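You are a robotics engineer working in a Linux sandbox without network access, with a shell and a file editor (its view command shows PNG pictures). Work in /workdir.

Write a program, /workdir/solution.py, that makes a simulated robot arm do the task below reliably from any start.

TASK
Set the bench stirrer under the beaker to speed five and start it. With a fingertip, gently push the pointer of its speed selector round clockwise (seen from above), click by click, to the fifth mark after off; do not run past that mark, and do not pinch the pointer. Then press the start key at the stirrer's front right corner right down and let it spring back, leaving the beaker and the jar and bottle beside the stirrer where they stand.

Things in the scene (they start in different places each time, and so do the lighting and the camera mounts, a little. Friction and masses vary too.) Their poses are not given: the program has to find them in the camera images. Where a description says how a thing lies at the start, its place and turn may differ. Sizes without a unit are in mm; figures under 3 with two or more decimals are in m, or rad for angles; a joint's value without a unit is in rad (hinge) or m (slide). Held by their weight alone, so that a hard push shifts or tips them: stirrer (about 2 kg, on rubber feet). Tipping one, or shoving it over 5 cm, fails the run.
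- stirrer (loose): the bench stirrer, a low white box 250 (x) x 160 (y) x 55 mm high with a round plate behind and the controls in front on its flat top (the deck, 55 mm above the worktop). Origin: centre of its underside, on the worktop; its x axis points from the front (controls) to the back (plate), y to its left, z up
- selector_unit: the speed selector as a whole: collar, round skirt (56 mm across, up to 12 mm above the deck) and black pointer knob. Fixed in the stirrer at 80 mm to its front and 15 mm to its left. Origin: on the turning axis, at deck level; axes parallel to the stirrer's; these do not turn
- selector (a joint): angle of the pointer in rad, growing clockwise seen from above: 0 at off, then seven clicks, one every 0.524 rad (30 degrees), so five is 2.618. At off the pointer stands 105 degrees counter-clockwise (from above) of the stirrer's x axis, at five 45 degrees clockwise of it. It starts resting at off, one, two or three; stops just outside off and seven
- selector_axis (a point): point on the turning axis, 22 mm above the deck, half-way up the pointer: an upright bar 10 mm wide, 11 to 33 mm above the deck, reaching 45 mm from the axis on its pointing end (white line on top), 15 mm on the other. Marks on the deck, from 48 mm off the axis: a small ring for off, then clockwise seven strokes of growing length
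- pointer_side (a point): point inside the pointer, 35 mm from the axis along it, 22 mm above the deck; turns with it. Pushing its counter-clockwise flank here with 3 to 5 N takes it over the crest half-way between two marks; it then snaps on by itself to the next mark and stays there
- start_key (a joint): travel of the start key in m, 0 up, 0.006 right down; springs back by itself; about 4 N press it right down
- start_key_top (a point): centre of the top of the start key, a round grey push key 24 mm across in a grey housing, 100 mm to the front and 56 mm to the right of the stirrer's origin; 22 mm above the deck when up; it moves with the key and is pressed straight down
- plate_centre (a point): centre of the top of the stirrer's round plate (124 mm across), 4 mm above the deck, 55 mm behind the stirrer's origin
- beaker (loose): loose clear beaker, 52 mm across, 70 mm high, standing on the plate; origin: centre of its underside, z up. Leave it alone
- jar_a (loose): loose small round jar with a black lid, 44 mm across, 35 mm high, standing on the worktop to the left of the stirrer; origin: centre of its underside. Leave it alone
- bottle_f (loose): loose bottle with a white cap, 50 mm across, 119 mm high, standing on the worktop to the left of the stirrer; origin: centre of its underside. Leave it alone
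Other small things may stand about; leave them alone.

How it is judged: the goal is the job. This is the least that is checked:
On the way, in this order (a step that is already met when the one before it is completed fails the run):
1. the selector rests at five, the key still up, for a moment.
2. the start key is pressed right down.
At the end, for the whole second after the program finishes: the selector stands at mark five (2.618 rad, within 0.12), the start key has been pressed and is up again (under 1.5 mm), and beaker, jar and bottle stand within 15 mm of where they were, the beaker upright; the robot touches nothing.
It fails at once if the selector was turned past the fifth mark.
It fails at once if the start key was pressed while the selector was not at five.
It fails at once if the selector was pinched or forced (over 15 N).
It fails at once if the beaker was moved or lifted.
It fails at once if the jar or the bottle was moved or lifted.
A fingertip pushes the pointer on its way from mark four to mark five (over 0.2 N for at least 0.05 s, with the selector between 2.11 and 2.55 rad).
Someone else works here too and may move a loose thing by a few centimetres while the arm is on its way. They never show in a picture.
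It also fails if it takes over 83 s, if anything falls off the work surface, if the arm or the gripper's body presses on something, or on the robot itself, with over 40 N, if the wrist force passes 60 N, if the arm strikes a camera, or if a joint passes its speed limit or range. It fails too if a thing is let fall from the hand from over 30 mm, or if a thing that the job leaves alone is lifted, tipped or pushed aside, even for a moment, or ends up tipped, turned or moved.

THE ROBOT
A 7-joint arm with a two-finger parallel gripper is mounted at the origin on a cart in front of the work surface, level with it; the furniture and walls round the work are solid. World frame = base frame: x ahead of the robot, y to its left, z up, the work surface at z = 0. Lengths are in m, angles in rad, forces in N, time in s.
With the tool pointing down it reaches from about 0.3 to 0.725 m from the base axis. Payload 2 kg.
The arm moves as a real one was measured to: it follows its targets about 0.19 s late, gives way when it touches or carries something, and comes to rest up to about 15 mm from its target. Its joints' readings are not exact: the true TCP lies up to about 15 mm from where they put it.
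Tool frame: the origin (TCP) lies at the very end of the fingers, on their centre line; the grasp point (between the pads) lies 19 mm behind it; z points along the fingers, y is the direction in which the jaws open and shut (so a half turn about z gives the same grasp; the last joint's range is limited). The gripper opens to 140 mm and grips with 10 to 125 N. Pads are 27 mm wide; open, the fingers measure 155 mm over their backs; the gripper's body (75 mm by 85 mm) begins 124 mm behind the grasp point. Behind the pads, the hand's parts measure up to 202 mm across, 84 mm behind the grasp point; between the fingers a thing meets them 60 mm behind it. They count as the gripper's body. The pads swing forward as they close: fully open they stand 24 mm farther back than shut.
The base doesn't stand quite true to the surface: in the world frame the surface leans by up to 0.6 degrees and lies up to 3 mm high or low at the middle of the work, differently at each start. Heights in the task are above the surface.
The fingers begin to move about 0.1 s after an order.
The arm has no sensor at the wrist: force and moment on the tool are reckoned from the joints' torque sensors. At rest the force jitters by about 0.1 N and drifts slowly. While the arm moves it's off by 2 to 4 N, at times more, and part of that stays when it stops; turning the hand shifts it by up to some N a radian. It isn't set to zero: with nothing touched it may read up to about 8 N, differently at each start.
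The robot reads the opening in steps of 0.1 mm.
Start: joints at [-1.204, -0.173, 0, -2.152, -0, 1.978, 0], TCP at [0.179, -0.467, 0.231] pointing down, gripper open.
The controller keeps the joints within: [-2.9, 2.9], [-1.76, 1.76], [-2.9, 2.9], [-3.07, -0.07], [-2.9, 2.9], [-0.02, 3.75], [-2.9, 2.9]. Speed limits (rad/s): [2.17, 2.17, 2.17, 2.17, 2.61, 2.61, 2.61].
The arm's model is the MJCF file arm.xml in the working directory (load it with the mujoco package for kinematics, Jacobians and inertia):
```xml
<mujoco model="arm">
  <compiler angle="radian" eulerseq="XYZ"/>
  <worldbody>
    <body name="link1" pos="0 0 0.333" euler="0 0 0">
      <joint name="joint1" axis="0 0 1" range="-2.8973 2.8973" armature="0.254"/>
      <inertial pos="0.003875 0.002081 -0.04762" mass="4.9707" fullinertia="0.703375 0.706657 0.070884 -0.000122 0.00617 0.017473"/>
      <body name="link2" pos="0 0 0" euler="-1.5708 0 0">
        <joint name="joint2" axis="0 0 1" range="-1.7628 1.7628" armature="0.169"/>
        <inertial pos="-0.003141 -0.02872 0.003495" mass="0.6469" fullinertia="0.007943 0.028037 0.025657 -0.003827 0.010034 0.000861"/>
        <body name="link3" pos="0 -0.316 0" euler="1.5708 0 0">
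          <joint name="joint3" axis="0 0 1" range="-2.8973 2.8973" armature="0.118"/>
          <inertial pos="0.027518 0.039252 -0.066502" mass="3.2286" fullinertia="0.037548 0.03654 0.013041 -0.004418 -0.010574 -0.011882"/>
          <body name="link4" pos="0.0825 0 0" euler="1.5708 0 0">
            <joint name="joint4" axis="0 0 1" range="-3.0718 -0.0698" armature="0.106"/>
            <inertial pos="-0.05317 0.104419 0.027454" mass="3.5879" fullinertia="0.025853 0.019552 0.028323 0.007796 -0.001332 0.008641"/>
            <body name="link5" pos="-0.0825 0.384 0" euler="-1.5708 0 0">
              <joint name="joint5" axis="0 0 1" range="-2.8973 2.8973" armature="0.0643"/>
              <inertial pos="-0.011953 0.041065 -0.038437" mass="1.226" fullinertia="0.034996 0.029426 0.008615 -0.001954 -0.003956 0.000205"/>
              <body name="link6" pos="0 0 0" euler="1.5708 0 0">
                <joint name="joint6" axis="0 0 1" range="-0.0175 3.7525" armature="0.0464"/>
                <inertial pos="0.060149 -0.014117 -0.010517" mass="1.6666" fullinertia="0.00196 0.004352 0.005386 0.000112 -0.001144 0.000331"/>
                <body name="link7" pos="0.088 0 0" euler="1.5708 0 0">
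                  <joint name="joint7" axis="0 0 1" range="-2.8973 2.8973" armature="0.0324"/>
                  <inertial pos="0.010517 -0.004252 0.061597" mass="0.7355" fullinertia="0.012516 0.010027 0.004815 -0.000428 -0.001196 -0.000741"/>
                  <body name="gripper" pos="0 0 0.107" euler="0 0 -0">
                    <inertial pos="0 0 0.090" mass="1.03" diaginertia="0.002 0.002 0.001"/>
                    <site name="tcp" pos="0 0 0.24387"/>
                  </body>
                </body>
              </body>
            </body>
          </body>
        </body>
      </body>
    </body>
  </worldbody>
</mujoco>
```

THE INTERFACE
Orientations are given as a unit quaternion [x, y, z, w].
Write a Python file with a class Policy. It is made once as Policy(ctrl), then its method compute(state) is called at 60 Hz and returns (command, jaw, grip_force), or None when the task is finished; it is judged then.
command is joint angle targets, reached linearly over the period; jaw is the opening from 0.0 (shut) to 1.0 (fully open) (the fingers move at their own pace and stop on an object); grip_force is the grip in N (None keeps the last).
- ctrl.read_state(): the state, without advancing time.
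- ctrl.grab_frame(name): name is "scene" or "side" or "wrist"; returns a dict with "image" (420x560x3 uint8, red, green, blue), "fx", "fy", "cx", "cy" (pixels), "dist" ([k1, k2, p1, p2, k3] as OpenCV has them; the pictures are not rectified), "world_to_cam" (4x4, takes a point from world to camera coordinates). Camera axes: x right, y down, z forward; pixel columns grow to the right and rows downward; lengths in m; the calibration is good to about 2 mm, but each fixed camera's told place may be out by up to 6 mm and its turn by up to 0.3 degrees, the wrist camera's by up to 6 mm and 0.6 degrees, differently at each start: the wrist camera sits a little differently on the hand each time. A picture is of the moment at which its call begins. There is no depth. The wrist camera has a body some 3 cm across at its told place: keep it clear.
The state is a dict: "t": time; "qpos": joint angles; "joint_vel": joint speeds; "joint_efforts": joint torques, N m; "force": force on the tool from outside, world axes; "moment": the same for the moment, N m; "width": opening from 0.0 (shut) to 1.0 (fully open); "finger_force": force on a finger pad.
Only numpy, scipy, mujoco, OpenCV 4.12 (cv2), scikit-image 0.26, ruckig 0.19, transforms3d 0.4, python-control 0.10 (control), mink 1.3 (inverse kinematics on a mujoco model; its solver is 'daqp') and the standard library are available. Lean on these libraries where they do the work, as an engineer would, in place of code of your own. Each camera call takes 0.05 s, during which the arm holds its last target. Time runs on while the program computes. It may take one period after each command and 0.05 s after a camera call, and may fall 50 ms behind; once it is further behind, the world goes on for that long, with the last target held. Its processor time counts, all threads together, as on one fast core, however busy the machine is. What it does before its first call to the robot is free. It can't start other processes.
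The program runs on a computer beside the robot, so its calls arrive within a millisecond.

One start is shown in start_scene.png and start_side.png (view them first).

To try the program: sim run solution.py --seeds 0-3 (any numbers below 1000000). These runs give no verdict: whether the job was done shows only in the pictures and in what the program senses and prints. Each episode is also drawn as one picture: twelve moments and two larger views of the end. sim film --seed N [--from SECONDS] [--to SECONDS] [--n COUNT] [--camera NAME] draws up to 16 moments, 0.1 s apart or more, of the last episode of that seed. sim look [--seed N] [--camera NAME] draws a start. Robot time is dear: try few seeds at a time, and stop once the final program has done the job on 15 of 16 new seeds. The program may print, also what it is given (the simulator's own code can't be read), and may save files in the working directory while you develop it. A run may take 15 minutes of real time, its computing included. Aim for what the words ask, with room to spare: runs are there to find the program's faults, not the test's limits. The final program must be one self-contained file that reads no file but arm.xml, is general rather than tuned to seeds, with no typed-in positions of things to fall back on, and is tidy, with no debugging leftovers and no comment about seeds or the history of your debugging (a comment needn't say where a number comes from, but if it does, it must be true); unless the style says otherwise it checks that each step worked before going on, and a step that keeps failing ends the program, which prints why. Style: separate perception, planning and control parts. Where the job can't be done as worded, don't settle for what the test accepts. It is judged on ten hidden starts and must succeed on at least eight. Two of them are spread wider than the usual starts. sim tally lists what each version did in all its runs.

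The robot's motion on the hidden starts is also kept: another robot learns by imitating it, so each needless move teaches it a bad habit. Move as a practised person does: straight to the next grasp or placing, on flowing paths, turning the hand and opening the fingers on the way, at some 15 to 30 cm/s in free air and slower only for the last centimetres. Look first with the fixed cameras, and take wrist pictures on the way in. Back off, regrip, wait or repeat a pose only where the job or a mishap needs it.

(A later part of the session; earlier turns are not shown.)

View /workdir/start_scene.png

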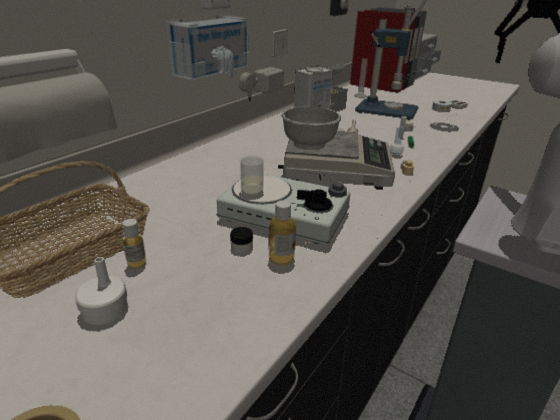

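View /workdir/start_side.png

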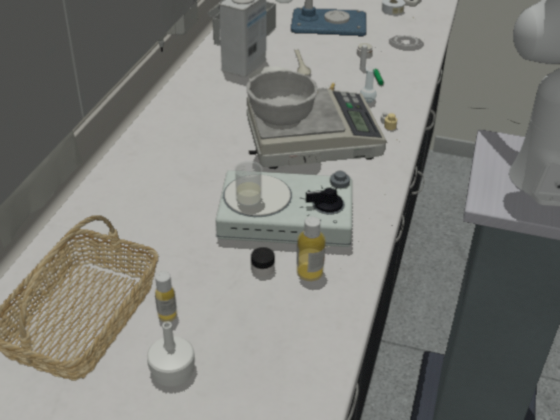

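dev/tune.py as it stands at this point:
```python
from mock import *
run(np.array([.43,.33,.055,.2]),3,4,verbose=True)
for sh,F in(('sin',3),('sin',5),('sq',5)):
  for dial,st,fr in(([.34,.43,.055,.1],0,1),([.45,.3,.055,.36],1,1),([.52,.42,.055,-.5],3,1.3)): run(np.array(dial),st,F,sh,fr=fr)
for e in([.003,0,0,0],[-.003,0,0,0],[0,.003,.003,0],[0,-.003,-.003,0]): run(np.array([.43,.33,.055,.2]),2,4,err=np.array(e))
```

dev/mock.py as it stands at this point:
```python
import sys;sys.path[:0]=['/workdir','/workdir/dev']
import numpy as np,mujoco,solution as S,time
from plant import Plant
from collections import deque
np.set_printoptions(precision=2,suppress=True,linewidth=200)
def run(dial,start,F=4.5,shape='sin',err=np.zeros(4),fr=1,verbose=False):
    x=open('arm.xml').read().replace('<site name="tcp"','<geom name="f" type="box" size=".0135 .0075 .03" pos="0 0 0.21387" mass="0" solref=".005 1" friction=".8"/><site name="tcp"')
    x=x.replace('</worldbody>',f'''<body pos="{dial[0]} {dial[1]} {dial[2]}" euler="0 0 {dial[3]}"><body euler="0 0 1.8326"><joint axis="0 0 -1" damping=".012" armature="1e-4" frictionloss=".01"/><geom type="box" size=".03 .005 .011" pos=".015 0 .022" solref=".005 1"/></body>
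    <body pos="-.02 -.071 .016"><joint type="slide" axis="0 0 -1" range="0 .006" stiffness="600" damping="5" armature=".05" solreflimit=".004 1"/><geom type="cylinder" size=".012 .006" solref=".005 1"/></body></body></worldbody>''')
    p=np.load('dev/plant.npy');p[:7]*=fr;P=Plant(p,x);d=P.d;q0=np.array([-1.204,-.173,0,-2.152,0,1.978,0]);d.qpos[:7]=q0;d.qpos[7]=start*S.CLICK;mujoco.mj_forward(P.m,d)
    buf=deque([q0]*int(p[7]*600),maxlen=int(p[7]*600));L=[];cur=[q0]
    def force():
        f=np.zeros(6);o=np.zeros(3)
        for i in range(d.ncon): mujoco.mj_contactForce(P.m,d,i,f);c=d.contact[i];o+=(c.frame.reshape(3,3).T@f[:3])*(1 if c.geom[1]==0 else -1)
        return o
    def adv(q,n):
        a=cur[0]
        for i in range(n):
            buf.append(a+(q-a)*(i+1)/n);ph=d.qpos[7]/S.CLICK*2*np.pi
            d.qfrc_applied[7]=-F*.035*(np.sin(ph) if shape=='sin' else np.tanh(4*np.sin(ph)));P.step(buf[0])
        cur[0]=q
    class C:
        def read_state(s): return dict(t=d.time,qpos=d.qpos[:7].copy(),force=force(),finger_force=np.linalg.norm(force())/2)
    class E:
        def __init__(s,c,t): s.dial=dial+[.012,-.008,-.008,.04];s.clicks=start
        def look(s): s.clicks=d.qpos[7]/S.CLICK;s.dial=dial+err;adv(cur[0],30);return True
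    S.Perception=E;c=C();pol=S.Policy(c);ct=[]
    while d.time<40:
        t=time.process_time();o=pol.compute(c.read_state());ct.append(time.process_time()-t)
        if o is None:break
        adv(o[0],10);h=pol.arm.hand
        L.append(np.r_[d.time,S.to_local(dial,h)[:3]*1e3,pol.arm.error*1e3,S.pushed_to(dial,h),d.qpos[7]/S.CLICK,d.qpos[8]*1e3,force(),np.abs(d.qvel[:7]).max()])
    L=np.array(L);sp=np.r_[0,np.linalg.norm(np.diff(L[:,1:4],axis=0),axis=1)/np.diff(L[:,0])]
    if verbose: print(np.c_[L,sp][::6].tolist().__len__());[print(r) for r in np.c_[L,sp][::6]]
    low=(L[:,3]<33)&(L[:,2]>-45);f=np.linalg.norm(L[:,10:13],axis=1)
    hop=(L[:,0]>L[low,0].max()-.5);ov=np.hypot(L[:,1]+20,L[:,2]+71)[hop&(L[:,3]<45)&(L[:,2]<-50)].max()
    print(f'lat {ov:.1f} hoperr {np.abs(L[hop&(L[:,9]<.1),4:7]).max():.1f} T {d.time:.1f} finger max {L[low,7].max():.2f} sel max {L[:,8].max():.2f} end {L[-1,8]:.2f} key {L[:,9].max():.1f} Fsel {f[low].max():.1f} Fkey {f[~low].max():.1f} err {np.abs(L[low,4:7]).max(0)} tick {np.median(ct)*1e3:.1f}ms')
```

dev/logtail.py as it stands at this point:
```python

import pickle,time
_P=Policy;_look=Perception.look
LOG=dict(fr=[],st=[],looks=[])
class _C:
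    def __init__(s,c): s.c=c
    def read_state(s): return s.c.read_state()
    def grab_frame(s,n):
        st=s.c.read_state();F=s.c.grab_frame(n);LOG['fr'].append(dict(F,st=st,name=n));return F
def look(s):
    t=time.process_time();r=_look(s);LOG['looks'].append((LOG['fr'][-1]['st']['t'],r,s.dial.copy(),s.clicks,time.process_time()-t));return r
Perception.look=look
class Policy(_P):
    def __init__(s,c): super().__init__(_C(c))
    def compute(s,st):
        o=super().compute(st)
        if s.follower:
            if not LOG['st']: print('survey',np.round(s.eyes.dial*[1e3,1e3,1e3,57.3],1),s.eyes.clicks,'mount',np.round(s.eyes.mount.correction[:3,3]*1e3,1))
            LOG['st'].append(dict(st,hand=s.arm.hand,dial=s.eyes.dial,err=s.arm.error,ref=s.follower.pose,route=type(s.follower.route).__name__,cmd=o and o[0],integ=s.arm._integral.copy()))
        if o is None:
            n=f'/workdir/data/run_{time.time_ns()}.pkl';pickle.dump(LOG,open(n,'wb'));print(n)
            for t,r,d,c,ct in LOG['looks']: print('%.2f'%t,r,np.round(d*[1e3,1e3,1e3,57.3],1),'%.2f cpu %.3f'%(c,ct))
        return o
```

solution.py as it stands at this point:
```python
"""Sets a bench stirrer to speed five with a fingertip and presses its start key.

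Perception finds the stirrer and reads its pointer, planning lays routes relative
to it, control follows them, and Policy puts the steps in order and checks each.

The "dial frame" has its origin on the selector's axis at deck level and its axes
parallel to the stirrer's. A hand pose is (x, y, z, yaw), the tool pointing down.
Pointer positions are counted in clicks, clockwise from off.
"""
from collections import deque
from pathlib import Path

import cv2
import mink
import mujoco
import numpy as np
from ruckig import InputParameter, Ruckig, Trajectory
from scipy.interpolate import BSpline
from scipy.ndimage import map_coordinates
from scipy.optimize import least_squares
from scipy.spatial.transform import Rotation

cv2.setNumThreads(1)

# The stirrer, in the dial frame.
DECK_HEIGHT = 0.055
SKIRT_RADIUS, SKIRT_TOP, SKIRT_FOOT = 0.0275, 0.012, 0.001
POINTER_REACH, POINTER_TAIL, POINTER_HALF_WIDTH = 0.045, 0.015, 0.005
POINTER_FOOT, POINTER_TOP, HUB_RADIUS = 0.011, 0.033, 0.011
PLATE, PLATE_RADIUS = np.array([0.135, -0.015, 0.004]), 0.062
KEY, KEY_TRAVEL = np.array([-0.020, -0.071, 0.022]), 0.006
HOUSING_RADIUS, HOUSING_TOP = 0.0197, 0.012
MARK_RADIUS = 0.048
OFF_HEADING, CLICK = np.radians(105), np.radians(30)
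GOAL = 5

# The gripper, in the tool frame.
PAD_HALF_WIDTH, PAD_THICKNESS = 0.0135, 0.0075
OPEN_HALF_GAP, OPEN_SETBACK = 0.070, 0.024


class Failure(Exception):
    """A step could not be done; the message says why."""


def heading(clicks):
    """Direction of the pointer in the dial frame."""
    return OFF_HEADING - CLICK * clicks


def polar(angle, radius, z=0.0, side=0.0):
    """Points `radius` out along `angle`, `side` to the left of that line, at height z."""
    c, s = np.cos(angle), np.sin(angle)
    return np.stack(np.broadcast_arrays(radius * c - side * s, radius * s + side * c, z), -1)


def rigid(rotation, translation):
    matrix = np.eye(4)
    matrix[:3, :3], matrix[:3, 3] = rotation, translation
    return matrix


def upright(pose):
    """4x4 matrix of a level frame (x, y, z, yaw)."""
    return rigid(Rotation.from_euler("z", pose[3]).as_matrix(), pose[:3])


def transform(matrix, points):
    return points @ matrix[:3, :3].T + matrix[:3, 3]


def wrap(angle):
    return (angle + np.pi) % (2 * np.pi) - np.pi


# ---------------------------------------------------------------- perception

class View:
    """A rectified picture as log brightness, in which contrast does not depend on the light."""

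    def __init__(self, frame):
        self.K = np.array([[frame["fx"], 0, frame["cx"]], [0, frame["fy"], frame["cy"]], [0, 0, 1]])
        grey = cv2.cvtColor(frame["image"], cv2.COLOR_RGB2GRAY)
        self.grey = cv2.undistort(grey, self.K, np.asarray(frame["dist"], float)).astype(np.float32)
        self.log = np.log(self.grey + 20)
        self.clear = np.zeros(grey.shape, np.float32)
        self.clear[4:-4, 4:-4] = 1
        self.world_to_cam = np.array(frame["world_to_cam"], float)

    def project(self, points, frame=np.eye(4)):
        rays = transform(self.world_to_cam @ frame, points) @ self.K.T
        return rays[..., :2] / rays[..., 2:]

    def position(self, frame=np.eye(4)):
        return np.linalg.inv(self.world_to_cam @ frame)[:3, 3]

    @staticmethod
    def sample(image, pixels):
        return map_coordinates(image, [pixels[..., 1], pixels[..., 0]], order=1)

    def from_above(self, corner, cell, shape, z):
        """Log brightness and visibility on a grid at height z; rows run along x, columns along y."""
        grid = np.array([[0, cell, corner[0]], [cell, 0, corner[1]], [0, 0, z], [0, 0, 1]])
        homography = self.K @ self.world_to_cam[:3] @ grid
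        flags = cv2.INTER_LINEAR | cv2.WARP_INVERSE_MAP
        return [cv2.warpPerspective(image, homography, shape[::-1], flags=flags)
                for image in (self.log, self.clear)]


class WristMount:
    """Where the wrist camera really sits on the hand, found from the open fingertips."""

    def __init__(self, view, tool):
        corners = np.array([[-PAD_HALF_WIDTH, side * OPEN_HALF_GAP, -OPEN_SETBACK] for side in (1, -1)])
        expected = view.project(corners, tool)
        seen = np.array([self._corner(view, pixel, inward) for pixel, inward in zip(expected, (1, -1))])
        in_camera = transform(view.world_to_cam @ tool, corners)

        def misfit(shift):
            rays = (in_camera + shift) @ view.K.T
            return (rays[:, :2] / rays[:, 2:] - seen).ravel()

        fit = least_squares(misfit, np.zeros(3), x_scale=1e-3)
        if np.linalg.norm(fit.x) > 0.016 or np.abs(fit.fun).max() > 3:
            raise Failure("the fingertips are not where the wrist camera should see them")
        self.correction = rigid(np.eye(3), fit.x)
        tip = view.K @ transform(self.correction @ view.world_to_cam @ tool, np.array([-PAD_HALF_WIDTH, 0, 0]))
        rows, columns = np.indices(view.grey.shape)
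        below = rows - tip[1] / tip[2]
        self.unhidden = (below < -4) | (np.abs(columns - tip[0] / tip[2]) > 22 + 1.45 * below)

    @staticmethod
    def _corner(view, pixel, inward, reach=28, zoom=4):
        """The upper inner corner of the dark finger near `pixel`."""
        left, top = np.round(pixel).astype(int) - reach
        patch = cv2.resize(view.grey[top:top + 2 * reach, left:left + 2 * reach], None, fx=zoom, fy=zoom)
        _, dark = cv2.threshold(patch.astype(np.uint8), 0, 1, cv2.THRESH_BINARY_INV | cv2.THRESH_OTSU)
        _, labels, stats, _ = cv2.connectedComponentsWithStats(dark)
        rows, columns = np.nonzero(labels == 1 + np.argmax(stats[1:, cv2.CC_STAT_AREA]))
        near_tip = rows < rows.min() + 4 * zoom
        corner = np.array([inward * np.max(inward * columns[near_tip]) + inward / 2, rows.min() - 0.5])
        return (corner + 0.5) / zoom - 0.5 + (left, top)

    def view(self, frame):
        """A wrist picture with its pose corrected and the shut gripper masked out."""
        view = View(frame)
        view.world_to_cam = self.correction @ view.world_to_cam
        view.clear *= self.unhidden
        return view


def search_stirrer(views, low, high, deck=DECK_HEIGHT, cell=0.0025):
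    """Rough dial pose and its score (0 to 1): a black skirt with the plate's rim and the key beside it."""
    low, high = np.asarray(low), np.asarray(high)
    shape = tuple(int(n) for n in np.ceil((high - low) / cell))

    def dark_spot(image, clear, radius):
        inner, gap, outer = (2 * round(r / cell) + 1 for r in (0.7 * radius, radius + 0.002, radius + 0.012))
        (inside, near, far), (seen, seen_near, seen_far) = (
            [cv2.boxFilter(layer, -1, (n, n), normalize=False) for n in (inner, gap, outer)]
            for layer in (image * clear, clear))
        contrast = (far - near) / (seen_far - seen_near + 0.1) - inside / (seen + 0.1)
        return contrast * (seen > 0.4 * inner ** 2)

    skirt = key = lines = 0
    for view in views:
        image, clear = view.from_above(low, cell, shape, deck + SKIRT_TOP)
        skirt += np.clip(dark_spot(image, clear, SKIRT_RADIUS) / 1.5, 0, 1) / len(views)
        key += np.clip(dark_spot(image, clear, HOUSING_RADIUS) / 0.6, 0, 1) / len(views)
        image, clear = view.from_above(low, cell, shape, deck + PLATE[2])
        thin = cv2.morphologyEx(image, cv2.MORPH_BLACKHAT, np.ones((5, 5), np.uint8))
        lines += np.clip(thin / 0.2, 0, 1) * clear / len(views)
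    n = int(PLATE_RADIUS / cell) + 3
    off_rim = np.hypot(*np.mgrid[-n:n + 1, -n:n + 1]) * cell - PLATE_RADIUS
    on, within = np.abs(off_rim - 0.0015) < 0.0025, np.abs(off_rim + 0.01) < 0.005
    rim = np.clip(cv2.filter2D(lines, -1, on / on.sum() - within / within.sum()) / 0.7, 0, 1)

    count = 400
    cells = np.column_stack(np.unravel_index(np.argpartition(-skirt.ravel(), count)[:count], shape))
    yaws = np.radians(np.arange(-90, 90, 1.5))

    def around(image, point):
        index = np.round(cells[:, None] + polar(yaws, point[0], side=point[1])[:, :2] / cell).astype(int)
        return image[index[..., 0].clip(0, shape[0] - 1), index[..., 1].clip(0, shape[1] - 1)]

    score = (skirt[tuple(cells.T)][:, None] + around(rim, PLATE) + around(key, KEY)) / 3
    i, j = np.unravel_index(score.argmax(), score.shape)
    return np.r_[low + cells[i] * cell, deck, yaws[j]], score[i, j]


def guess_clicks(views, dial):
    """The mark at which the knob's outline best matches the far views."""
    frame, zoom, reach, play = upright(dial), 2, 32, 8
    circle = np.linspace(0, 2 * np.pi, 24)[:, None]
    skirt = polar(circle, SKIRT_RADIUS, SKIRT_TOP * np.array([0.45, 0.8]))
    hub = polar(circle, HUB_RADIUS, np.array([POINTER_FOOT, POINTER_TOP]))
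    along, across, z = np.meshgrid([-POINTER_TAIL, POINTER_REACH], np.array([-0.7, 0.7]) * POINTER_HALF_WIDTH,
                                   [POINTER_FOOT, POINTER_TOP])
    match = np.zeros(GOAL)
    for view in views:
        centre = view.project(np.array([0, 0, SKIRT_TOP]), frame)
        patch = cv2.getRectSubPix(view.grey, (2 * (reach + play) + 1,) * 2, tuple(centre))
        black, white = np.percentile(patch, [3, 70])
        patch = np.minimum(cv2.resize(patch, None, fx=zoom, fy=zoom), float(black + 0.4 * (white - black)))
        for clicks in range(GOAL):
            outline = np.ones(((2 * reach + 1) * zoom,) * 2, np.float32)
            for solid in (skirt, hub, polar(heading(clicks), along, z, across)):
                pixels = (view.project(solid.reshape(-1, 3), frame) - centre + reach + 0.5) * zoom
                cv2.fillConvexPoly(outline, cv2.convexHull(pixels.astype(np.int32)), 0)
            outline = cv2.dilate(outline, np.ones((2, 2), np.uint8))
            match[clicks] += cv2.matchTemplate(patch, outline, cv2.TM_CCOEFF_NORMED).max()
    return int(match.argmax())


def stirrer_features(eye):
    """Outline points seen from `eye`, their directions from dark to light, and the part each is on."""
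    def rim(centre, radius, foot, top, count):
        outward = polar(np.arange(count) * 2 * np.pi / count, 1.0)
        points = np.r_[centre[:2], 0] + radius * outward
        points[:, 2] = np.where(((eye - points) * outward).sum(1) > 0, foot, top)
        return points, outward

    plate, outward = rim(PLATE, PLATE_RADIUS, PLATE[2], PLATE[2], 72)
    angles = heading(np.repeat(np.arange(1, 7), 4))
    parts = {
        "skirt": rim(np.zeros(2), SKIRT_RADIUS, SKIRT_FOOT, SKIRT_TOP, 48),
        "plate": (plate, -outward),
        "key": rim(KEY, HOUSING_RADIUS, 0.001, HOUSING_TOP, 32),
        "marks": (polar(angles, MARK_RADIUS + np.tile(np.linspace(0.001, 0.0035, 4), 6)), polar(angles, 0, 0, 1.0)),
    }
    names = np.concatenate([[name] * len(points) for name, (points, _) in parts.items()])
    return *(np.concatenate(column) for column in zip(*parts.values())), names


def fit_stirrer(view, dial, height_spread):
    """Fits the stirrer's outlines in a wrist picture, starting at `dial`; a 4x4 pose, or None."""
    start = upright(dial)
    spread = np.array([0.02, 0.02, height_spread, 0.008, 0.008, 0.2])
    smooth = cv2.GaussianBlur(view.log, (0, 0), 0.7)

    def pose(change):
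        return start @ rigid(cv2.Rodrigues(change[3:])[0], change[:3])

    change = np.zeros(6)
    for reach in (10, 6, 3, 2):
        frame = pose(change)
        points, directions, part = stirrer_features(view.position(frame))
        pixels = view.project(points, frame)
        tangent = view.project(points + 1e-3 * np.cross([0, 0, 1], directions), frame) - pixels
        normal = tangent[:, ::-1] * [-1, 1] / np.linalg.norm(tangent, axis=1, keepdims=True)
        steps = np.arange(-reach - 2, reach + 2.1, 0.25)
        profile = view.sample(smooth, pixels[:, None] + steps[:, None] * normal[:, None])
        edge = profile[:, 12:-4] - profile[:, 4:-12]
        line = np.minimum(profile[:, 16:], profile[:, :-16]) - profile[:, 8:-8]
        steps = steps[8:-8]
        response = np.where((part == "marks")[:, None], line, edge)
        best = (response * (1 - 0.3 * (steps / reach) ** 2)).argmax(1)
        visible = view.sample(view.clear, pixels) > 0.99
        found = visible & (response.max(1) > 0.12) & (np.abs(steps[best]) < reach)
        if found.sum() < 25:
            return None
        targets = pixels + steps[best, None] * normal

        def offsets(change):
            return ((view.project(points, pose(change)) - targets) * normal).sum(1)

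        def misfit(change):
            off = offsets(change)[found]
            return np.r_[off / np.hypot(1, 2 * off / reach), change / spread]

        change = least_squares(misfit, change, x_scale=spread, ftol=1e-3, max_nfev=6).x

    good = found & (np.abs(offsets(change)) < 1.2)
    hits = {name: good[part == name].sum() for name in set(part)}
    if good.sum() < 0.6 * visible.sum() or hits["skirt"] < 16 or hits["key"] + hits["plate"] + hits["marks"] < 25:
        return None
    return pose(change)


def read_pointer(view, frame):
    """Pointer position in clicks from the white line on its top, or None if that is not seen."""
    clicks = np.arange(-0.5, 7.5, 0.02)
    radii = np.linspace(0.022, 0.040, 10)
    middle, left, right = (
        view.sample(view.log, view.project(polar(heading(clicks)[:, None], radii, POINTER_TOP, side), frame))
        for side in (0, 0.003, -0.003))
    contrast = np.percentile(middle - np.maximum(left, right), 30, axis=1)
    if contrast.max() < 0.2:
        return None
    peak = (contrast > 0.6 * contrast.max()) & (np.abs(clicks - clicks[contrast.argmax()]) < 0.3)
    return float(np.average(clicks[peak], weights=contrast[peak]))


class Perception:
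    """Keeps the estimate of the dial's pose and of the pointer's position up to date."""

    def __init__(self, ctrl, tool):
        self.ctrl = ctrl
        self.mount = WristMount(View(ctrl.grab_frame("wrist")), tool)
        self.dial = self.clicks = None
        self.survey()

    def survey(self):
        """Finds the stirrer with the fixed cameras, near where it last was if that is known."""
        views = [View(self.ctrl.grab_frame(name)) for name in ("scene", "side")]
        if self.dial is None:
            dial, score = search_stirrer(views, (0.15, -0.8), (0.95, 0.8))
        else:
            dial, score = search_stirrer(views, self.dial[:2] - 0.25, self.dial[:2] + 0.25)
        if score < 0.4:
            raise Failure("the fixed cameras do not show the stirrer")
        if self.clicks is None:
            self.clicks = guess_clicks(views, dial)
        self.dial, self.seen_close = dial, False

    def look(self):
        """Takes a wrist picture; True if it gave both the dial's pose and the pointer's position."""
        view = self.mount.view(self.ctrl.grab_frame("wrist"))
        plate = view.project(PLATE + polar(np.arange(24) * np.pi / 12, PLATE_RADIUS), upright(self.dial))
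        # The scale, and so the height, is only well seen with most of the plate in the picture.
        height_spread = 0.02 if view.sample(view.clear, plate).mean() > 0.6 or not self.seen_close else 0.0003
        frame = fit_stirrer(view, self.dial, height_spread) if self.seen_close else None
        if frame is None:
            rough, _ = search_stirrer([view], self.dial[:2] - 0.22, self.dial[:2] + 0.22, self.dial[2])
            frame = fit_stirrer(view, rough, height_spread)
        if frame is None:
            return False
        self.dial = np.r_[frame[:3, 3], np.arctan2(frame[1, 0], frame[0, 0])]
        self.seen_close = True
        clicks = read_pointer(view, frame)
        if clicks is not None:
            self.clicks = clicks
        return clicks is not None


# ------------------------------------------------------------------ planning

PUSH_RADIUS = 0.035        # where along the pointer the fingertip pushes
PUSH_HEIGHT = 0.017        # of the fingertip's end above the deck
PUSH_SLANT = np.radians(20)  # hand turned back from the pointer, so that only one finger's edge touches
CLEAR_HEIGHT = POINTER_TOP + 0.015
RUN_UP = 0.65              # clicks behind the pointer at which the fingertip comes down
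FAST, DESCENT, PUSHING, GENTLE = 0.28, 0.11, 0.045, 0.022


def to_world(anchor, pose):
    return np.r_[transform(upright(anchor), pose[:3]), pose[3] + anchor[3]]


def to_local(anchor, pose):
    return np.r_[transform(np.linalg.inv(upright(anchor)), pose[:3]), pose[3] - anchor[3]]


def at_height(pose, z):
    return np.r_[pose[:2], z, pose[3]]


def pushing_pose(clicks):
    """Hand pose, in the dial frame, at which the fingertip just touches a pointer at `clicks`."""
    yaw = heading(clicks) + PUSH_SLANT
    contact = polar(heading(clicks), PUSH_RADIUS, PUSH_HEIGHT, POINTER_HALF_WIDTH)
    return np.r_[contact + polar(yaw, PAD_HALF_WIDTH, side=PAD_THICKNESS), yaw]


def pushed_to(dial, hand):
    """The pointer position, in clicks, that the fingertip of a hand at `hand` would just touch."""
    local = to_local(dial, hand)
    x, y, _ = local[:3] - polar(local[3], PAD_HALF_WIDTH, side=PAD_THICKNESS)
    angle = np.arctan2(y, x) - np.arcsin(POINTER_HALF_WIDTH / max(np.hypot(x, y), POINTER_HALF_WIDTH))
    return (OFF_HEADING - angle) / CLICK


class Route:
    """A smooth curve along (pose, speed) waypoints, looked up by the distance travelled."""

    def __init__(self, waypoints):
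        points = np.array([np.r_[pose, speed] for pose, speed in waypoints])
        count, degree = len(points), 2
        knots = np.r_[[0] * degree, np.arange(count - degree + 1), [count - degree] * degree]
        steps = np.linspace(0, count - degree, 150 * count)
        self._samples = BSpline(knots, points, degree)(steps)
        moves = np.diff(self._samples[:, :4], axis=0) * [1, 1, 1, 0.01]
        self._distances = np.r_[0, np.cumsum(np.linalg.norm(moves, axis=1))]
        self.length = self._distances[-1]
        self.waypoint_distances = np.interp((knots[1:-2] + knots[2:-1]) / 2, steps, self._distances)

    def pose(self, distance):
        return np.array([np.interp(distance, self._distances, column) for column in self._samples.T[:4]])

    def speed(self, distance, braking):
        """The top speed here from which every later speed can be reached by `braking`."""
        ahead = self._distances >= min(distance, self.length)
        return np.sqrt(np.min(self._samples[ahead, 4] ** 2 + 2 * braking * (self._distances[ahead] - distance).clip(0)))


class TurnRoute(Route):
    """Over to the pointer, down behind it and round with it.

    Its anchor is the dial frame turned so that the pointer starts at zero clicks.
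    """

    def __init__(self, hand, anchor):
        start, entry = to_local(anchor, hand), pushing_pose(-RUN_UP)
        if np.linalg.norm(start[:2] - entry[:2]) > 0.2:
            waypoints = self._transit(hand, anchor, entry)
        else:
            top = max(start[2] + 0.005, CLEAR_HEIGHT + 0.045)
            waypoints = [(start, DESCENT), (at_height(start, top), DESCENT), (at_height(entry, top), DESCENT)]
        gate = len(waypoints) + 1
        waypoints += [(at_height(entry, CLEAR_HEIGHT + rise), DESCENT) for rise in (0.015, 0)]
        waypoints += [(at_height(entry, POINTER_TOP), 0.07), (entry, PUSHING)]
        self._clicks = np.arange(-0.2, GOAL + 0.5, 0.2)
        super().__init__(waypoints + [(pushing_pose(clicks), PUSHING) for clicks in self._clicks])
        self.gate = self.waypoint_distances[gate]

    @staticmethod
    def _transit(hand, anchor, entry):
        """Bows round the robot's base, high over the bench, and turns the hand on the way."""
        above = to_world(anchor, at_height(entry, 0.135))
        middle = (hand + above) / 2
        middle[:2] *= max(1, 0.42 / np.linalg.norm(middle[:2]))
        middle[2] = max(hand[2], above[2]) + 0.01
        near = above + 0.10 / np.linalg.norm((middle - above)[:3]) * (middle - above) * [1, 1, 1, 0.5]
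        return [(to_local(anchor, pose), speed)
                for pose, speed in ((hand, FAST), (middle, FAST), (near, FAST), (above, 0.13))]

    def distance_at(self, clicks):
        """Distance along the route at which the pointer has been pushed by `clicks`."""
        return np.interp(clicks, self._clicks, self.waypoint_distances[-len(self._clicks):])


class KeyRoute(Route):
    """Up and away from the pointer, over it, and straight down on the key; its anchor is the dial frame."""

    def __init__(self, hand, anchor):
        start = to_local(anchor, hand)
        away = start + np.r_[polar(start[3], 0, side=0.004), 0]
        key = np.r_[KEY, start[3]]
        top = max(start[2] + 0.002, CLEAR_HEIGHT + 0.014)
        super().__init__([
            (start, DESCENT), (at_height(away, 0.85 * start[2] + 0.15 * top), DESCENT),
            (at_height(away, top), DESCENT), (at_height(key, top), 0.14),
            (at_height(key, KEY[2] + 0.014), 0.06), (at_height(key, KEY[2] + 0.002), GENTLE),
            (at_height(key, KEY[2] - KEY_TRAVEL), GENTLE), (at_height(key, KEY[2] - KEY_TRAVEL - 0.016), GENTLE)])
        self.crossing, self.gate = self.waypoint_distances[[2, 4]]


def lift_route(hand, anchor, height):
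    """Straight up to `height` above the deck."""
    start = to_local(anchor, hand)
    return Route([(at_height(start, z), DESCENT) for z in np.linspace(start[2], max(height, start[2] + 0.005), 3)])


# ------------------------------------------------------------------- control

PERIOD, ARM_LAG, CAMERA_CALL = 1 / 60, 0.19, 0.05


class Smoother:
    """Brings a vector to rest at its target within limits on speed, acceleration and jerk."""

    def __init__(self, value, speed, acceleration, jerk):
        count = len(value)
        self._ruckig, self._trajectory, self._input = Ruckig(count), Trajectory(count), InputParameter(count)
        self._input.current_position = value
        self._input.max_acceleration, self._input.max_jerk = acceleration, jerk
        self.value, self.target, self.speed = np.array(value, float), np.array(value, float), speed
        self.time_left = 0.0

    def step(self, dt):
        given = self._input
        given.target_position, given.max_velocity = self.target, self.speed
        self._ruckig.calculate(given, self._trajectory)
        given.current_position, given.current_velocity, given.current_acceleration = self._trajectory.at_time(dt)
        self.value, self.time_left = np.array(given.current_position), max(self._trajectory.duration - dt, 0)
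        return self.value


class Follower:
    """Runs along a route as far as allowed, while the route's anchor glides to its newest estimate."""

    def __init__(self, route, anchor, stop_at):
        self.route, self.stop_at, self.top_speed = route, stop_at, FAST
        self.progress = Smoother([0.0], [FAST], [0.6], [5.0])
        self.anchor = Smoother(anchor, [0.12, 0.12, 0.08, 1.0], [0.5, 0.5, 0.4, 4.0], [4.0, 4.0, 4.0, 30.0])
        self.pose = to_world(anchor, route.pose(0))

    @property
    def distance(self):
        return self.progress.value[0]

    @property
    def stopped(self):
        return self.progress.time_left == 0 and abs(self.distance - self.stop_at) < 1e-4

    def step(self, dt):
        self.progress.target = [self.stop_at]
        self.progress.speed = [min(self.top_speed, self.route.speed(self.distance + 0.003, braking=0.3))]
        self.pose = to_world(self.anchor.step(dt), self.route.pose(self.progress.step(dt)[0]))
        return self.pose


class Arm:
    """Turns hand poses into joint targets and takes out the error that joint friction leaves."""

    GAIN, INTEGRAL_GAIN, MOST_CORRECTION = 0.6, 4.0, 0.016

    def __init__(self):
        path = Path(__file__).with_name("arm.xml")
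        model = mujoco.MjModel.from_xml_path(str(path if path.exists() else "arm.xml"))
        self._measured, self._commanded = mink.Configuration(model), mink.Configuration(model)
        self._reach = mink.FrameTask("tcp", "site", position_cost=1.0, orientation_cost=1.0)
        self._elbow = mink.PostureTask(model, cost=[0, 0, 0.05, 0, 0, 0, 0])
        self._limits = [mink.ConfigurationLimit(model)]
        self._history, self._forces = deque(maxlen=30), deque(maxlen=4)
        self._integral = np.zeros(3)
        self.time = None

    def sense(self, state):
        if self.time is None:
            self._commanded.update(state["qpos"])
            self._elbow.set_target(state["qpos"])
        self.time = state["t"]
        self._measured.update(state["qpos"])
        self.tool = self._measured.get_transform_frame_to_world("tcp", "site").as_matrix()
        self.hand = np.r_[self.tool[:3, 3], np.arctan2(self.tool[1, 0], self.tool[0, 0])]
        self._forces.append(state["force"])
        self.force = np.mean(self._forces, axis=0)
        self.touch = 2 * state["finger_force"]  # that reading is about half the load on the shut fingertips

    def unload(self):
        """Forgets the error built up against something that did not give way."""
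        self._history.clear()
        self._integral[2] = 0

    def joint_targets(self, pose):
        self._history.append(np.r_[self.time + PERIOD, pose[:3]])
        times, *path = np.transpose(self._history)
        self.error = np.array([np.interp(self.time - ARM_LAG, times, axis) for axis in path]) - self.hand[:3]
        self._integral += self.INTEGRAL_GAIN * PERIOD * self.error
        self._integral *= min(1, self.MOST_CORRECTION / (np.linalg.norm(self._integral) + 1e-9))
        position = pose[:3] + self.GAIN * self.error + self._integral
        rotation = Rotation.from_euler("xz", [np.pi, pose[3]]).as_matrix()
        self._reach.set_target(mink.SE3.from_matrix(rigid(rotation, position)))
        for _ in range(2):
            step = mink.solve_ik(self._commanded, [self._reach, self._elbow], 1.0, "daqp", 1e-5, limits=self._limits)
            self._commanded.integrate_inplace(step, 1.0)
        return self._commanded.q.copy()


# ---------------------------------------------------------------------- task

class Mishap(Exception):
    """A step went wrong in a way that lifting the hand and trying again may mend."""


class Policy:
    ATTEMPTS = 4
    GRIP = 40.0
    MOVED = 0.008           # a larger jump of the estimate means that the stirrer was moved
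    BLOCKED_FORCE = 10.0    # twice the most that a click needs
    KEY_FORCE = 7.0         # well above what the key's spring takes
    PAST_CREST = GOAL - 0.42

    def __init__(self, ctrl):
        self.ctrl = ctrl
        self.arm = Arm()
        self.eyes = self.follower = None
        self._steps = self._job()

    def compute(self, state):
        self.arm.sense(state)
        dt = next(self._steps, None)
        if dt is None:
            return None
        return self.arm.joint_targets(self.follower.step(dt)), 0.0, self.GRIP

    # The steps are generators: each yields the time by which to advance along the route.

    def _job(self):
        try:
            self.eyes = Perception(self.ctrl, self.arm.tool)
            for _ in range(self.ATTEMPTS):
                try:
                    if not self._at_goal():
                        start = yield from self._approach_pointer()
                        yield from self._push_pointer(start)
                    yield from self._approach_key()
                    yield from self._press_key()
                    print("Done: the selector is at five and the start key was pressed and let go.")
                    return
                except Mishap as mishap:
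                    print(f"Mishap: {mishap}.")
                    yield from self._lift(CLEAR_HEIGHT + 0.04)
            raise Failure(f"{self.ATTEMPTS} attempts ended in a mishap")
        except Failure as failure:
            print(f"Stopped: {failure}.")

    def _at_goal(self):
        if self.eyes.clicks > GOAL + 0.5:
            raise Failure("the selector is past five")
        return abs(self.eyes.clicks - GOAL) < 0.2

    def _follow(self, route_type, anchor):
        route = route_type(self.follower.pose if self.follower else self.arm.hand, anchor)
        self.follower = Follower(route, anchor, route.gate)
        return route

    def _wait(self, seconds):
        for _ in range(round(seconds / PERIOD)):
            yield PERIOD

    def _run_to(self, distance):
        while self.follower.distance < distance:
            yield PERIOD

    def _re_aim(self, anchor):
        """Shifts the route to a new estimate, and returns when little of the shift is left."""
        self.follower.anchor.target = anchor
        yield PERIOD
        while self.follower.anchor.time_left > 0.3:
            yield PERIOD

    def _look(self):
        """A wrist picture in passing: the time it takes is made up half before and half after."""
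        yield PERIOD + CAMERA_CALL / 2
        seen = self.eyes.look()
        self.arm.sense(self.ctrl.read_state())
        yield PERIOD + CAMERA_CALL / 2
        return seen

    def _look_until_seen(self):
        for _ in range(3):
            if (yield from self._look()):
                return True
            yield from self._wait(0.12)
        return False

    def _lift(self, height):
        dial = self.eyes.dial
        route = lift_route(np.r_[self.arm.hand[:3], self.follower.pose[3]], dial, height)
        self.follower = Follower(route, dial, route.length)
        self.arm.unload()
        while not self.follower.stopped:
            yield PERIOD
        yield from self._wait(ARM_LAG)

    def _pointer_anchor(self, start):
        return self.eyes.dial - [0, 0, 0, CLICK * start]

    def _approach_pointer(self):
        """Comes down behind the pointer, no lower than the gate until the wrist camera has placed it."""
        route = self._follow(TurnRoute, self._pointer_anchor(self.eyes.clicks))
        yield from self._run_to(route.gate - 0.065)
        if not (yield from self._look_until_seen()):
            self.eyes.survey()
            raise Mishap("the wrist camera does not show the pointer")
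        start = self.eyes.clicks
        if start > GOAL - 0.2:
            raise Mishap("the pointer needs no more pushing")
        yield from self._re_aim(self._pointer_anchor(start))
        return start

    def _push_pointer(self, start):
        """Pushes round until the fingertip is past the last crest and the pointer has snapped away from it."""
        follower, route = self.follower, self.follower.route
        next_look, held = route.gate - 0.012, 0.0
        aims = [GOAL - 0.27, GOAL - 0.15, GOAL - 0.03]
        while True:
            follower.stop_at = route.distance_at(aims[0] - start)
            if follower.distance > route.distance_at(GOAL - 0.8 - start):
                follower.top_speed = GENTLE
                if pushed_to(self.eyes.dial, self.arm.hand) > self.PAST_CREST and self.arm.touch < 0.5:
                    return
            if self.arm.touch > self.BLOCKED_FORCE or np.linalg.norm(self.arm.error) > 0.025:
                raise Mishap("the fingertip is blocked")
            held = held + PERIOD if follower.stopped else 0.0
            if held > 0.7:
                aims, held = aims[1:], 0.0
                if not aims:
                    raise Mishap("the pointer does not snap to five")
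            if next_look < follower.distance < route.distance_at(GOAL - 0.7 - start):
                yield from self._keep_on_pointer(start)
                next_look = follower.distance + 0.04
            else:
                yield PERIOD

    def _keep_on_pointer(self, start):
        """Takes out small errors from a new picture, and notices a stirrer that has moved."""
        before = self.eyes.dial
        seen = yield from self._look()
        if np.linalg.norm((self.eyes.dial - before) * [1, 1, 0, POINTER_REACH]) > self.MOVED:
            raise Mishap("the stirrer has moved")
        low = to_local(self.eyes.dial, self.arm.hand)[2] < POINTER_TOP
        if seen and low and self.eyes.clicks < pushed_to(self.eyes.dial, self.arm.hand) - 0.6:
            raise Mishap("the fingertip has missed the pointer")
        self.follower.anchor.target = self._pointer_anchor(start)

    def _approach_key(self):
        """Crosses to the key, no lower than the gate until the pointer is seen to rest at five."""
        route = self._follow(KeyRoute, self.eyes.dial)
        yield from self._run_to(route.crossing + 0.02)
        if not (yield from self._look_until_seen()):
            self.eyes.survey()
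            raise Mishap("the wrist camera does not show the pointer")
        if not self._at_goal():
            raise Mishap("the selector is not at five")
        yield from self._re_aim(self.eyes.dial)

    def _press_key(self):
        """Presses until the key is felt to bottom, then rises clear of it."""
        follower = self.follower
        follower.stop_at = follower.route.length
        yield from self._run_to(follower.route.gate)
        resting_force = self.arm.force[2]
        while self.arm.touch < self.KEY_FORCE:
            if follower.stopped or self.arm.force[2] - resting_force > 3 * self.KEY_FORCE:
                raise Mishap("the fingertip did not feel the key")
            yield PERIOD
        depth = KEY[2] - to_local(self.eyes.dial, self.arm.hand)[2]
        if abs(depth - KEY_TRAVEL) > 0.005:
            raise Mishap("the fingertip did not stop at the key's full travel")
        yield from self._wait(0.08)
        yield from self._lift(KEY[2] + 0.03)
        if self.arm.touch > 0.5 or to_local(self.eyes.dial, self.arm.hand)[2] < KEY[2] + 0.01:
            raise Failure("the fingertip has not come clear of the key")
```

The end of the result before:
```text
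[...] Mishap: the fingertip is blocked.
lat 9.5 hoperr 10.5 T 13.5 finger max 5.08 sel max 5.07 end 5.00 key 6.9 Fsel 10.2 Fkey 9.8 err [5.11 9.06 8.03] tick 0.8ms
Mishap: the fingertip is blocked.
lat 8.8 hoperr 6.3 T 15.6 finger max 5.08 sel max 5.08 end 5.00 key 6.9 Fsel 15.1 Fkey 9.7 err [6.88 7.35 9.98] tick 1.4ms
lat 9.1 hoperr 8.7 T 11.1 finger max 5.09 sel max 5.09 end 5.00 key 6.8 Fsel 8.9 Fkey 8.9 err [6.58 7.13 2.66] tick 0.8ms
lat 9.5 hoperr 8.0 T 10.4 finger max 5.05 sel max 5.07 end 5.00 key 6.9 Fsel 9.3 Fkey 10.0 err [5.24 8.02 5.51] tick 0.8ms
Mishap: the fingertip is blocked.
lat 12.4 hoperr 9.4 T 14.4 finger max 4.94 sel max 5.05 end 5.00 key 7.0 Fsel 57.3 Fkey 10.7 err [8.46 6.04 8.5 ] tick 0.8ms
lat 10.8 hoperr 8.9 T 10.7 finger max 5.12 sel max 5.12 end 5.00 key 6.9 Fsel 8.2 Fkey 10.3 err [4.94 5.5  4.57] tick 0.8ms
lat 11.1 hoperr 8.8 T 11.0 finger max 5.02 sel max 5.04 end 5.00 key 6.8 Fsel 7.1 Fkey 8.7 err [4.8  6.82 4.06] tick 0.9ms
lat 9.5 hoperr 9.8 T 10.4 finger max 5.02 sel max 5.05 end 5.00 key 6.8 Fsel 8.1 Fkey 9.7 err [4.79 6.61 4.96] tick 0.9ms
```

```bash
cd /workdir; cp solution.py dev/s_base.py; python - <<'E'
s=open('solution.py').read()
s=s.replace("self._integral += self.INTEGRAL_GAIN * PERIOD * self.error","self._integral += self.INTEGRAL_GAIN * PERIOD * self.error * min(1, self.CLIP / (np.linalg.norm(self.error) + 1e-9))")
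s=s.replace("+ self.GAIN * self.error + self._integral","+ self.GAIN * self.error + self._integral + self.FF * self.lean * min(self.touch, 6) * polar(pose[3] - PUSH_SLANT, 0, side=-1.0)")
s=s.replace("0.6, 4.0, 0.016","0.6, 4.0, 0.016\n    CLIP, FF, lean = 1, 0, 0")
s=s.replace("        next_look, held = route","        self.arm.lean = 1\n        next_look, held = route").replace("        route = self._follow(KeyRoute","        self.arm.lean = 0\n        route = self._follow(KeyRoute")
s=s.replace("follower.top_speed = GENTLE","follower.top_speed = self.LAST").replace("GOAL - 0.8 - start","GOAL - self.SLOW - start").replace("aims = [GOAL - 0.27","aims = [GOAL - self.AIM").replace("    ATTEMPTS = 4","    ATTEMPTS = 4\n    LAST,SLOW,AIM=.022,.8,.27").replace("self.arm.touch > self.BLOCKED_FORCE","self.arm.touch > 2*self.BLOCKED_FORCE")
open('solution.py','w').write(s)
s=open('dev/mock.py').read()
s=s.replace("fr=1,verbose=False","fr=1,verbose=False,stiff=1").replace("p[:7]*=fr;","p[:7]*=fr;p[22]+=(stiff-1)*600;p[24]+=(stiff-1)*60;").replace('solref=".005 1"','solref=".01 1"')
s=s.rstrip()+"\n    return L[low,7].max(),np.convolve(f*low,np.ones(3)/3).max(),d.time,L[-1,8],ov\n"
open('dev/mock.py','w').write(s)
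E
cat > dev/tune.py <<'E'
from mock import *
import io,contextlib
from multiprocessing import Pool
def job(a):
    S.Arm.CLIP,S.Arm.FF,S.Policy.LAST,S.Policy.SLOW,S.Policy.AIM=a;f=io.StringIO();R=[]
    with contextlib.redirect_stdout(f):
      for stiff in(1,1.7):
        for F in(3,5):
          for dial,st,fr in(([.34,.43,.055,.1],2,1),([.45,.3,.055,.36],1,.8),([.52,.42,.055,-.5],3,1.2),([.43,.33,.055,.2],3,1)): R.append(run(np.array(dial),st,F,'sin',fr=fr,stiff=stiff))
    R=np.array(R);return f"{a} fmax {R[:8,0].max():.2f} {R[8:,0].max():.2f} mean {R[:,0].mean():.2f} F {R[:,1].max():.1f} T {R[:,2].mean():.1f} lat {R[:,4].mean():.1f} mishaps {f.getvalue().count('Mishap')}"
for o in Pool(4).map(job,[(1,0,.022,.8,.27),(.002,0,.022,.8,.27),(.002,0,.022,1.1,.27),(.002,0,.022,1.1,.36),(1,0,.015,1.1,.3),(1,.0006,.022,1.1,.27),(1,.001,.022,1.1,.27),(.003,.001,.022,1.1,.27),(.003,.0014,.022,1.1,.27),(.003,.001,.022,1.1,.35),(.003,.0006,.022,1.1,.35),(.003,0,.015,1.1,.35)]): print(o)
E
time python dev/tune.py
```

```text
(1, 0, 0.022, 0.8, 0.27) fmax 5.13 4.89 mean 4.93 F 7.1 T 11.0 lat 6.2 mishaps 2
(0.002, 0, 0.022, 0.8, 0.27) fmax 4.93 4.87 mean 4.84 F 6.5 T 10.7 lat 5.4 mishaps 0
(0.002, 0, 0.022, 1.1, 0.27) fmax 4.97 4.90 mean 4.87 F 6.5 T 10.9 lat 5.4 mishaps 0
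(0.002, 0, 0.022, 1.1, 0.36) fmax 4.88 4.85 mean 4.80 F 6.5 T 11.0 lat 5.5 mishaps 0
(1, 0, 0.015, 1.1, 0.3) fmax 5.13 4.81 mean 4.90 F 7.1 T 11.8 lat 6.2 mishaps 3
(1, 0.0006, 0.022, 1.1, 0.27) fmax 5.11 4.79 mean 4.91 F 7.6 T 11.4 lat 6.1 mishaps 3
(1, 0.001, 0.022, 1.1, 0.27) fmax 5.10 4.73 mean 4.86 F 7.3 T 11.2 lat 6.1 mishaps 2
(0.003, 0.001, 0.022, 1.1, 0.27) fmax 5.04 4.72 mean 4.82 F 7.0 T 10.8 lat 5.7 mishaps 0
(0.003, 0.0014, 0.022, 1.1, 0.27) fmax 5.02 4.73 mean 4.80 F 6.9 T 10.7 lat 5.7 mishaps 0
(0.003, 0.001, 0.022, 1.1, 0.35) fmax 5.01 4.72 mean 4.79 F 7.0 T 10.8 lat 5.8 mishaps 0
(0.003, 0.0006, 0.022, 1.1, 0.35) fmax 5.01 4.78 mean 4.83 F 6.8 T 10.8 lat 5.8 mishaps 0
(0.003, 0, 0.015, 1.1, 0.35) fmax 5.06 4.81 mean 4.88 F 6.6 T 11.2 lat 5.9 mishaps 0

real	0m54.245s
user	3m28.343s
sys	0m1.123s
```

```bash
cd /workdir; cp dev/s_base.py solution.py; python - <<'E'
s=open('solution.py').read()
s=s.replace("self._integral += self.INTEGRAL_GAIN * PERIOD * self.error\n        self._integral *= min(1, self.MOST_CORRECTION / (np.linalg.norm(self._integral) + 1e-9))",
"""# Winding up slowly keeps the fingertip from lunging when the pointer snaps away.
        growth = self.INTEGRAL_GAIN * PERIOD * capped(self.error, self.MOST_ERROR_INTEGRATED)
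        self._integral = capped(self._integral + growth, self.MOST_CORRECTION)""")
s=s.replace("GAIN, INTEGRAL_GAIN, MOST_CORRECTION = 0.6, 4.0, 0.016","GAIN, INTEGRAL_GAIN = 0.6, 4.0\n    MOST_ERROR_INTEGRATED, MOST_CORRECTION = 0.002, 0.016")
s=s.replace('''def wrap(angle):
    return (angle + np.pi) % (2 * np.pi) - np.pi
''','''def capped(vector, length):
    return vector * min(1, length / (np.linalg.norm(vector) + 1e-9))
''')
s=s.replace("aims = [GOAL - 0.27, GOAL - 0.15, GOAL - 0.03]","aims = [GOAL - 0.3, GOAL - 0.17, GOAL - 0.04]").replace("GOAL - 0.8 - start","GOAL - 0.9 - start")
s=s.replace('''        self._forces.append(state["force"])
        self.force = np.mean(self._forces, axis=0)
        self.touch = 2 * state["finger_force"]  # that reading is about half the load on the shut fingertips
''','''        # The pad reading is about half the load on the shut fingertips.
        self._forces.append([state["force"][2], 2 * state["finger_force"]])
        self.upward_force, self.touch = np.mean(self._forces, axis=0)
''').replace("deque(maxlen=4)","deque(maxlen=3)").replace("self.arm.force[2]","self.arm.upward_force")
open('solution.py','w').write(s)
s=open('dev/logtail.py').read()
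s=s.replace("            for t,r,d,c,ct in","""            st=LOG['st'];loc=np.array([to_local(x['dial'],x['hand']) for x in st]);pu=np.array([pushed_to(x['dial'],x['hand']) for x in st]);ff=np.array([2*x['finger_force'] for x in st])
            low=(loc[:,2]<.033)&(loc[:,1]>-.045)&(np.hypot(loc[:,0],loc[:,1])<.08);key=~low&(ff>.5)
            if low.any() and key.any(): print('finger max %.2f touch %.1f z %.1f..  key: z %.1f touch %.1f off %.1f'%(pu[low].max(),ff[low].max(),loc[low,2].min()*1e3,loc[key,2].min()*1e3,ff[key].max(),np.hypot(*(loc[key,:2]-KEY[:2]).T).max()*1e3))
            for t,r,d,c,ct in""")
open('dev/logtail.py','w').write(s)
E
cat solution.py dev/logtail.py > logged.py; sim run logged.py --seeds 2-7
```

```text
seed 2: ran (12.7 s, 0.1 s of it while the program computed)
  peaks (forces smoothed over 0.04 s; joint_speed as a share of its limit): {'wrist_N': 10.92, 'joint_speed': 0.38}
  printed:
    survey [455.  362.5  55.   -7.5] 2 mount [2.  4.2 2.2]
    Done: the selector is at five and the start key was pressed and let go.
    /workdir/data/run_1799218434224473641.pkl
    finger max 4.69 touch 3.0 z 12.8..  key: z 15.2 touch 12.6 off 2.8
    4.17 True [462.7 351.9  62.4  -9.5] 2.00 cpu 0.056
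    4.62 True [461.5 352.3  62.6  -9.6] 2.00 cpu 0.038
    5.37 True [460.6 352.7  62.2  -9.7] 1.99 cpu 0.038
    6.35 True [461.4 352.8  62.2  -9.7] 3.20 cpu 0.035
    8.63 True [462.8 351.8  62.   -9.6] 5.05 cpu 0.034
seed 3: ran (13.1 s, 0.17 s of it while the program computed)
  peaks (forces smoothed over 0.04 s; joint_speed as a share of its limit): {'wrist_N': 11.23, 'joint_speed': 0.38}
  printed:
    survey [337.5 435.   55.    7.5] 2 mount [ 0.5  0.9 -2.8]
    Done: the selector is at five and the start key was pressed and let go.
    /workdir/data/run_1799218431318509177.pkl
    finger max 4.69 touch 2.9 z 12.9..  key: z 14.5 touch 12.2 off 2.9
    4.38 True [348.5 433.3  62.4   9. ] 1.99 cpu 0.059
    4.83 True [346.7 434.   61.1   8.8] 1.98 cpu 0.041
    5.58 True [345.1 434.   60.3   8.9] 1.97 cpu 0.045
    6.56 True [345.4 434.3  60.2   8.7] 3.19 cpu 0.041
    8.93 True [347.6 433.3  60.1   8.8] 5.07 cpu 0.035
seed 4: ran (12.0 s, 0.17 s of it while the program computed)
  peaks (forces smoothed over 0.04 s; joint_speed as a share of its limit): {'wrist_N': 10.94, 'joint_speed': 0.35}
  printed:
    survey [457.5 370.   55.   -6. ] 3 mount [ 0.6 -1.8  4.3]
    Done: the selector is at five and the start key was pressed and let go.
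    /workdir/data/run_1799218431139677166.pkl
    finger max 4.83 touch 2.7 z 14.7..  key: z 16.6 touch 13.1 off 3.5
    4.17 True [468.1 368.1  69.1  -5.2] 3.04 cpu 0.057
    4.62 True [467.  368.5  66.7  -5.2] 3.03 cpu 0.037
    5.38 True [465.8 369.   65.7  -5.2] 3.03 cpu 0.044
    7.92 True [467.4 367.8  65.5  -5.2] 5.03 cpu 0.032
seed 5: ran (12.79 s, 0.07 s of it while the program computed)
  peaks (forces smoothed over 0.04 s; joint_speed as a share of its limit): {'wrist_N': 10.93, 'joint_speed': 0.37}
  printed:
    survey [420. 410.  55.  15.] 2 mount [ 2.2 -4.3  1.4]
    Done: the selector is at five and the start key was pressed and let go.
    /workdir/data/run_1799218431865433604.pkl
    finger max 4.74 touch 2.9 z 15.0..  key: z 14.4 touch 12.8 off 2.8
    4.28 True [430.3 403.8  65.2  17. ] 1.98 cpu 0.058
    4.72 True [428.9 404.5  64.   17. ] 1.98 cpu 0.044
    5.47 True [427.8 404.9  63.5  17.1] 1.97 cpu 0.039
    6.46 True [427.8 405.6  63.5  16.9] 3.22 cpu 0.037
    8.68 True [429.7 405.   63.3  17. ] 5.07 cpu 0.032
seed 6: ran (13.27 s, 0.05 s of it while the program computed)
  peaks (forces smoothed over 0.04 s; joint_speed as a share of its limit): {'wrist_N': 10.73, 'joint_speed': 0.38}
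  printed:
    survey [397.5 442.5  55.  -12. ] 1 mount [ 2.2  1.8 -4.5]
    Done: the selector is at five and the start key was pressed and let go.
    /workdir/data/run_1799218453396145075.pkl
    finger max 4.82 touch 2.9 z 14.5..  key: z 16.7 touch 12.5 off 3.2
    4.35 True [403.2 443.   66.7  -9.8] 0.98 cpu 0.053
    4.80 True [401.8 443.3  66.4  -9.9] 0.96 cpu 0.036
    5.55 True [400.3 443.4  66.4 -10. ] 0.96 cpu 0.039
    6.53 True [400.7 443.7  65.5  -9.9] 2.17 cpu 0.043
    7.52 True [401.4 443.5  65.3  -9.9] 3.45 cpu 0.036
    9.27 True [403.  442.5  65.1 -10. ] 5.05 cpu 0.040
seed 7: ran (11.73 s, 0.05 s of it while the program computed)
  peaks (forces smoothed over 0.04 s; joint_speed as a share of its limit): {'wrist_N': 11.88, 'joint_speed': 0.34}
  printed:
    survey [380.  320.   55.   -1.5] 3 mount [-0.7  1.3 -1.5]
    Done: the selector is at five and the start key was pressed and let go.
    /workdir/data/run_1799218452703077618.pkl
    finger max 4.76 touch 2.8 z 11.8..  key: z 16.2 touch 12.7 off 2.8
    3.92 True [ 3.932e+02  3.169e+02  6.460e+01 -2.000e-01] 3.04 cpu 0.056
    4.37 True [ 3.918e+02  3.175e+02  6.290e+01 -2.000e-01] 3.03 cpu 0.036
    5.13 True [ 3.905e+02  3.178e+02  6.160e+01 -2.000e-01] 3.05 cpu 0.040
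    7.72 True [ 3.926e+02  3.161e+02  6.140e+01 -3.000e-01] 5.07 cpu 0.037
seed 2 drawn, picture: /workdir/pics/film_16_2.png
seed 3 drawn, picture: /workdir/pics/film_16_3.png
seed 4 drawn, picture: /workdir/pics/film_16_4.png
seed 5 drawn, picture: /workdir/pics/film_16_5.png
seed 6 drawn, picture: /workdir/pics/film_16_6.png
seed 7 drawn, picture: /workdir/pics/film_16_7.png
6 run
```

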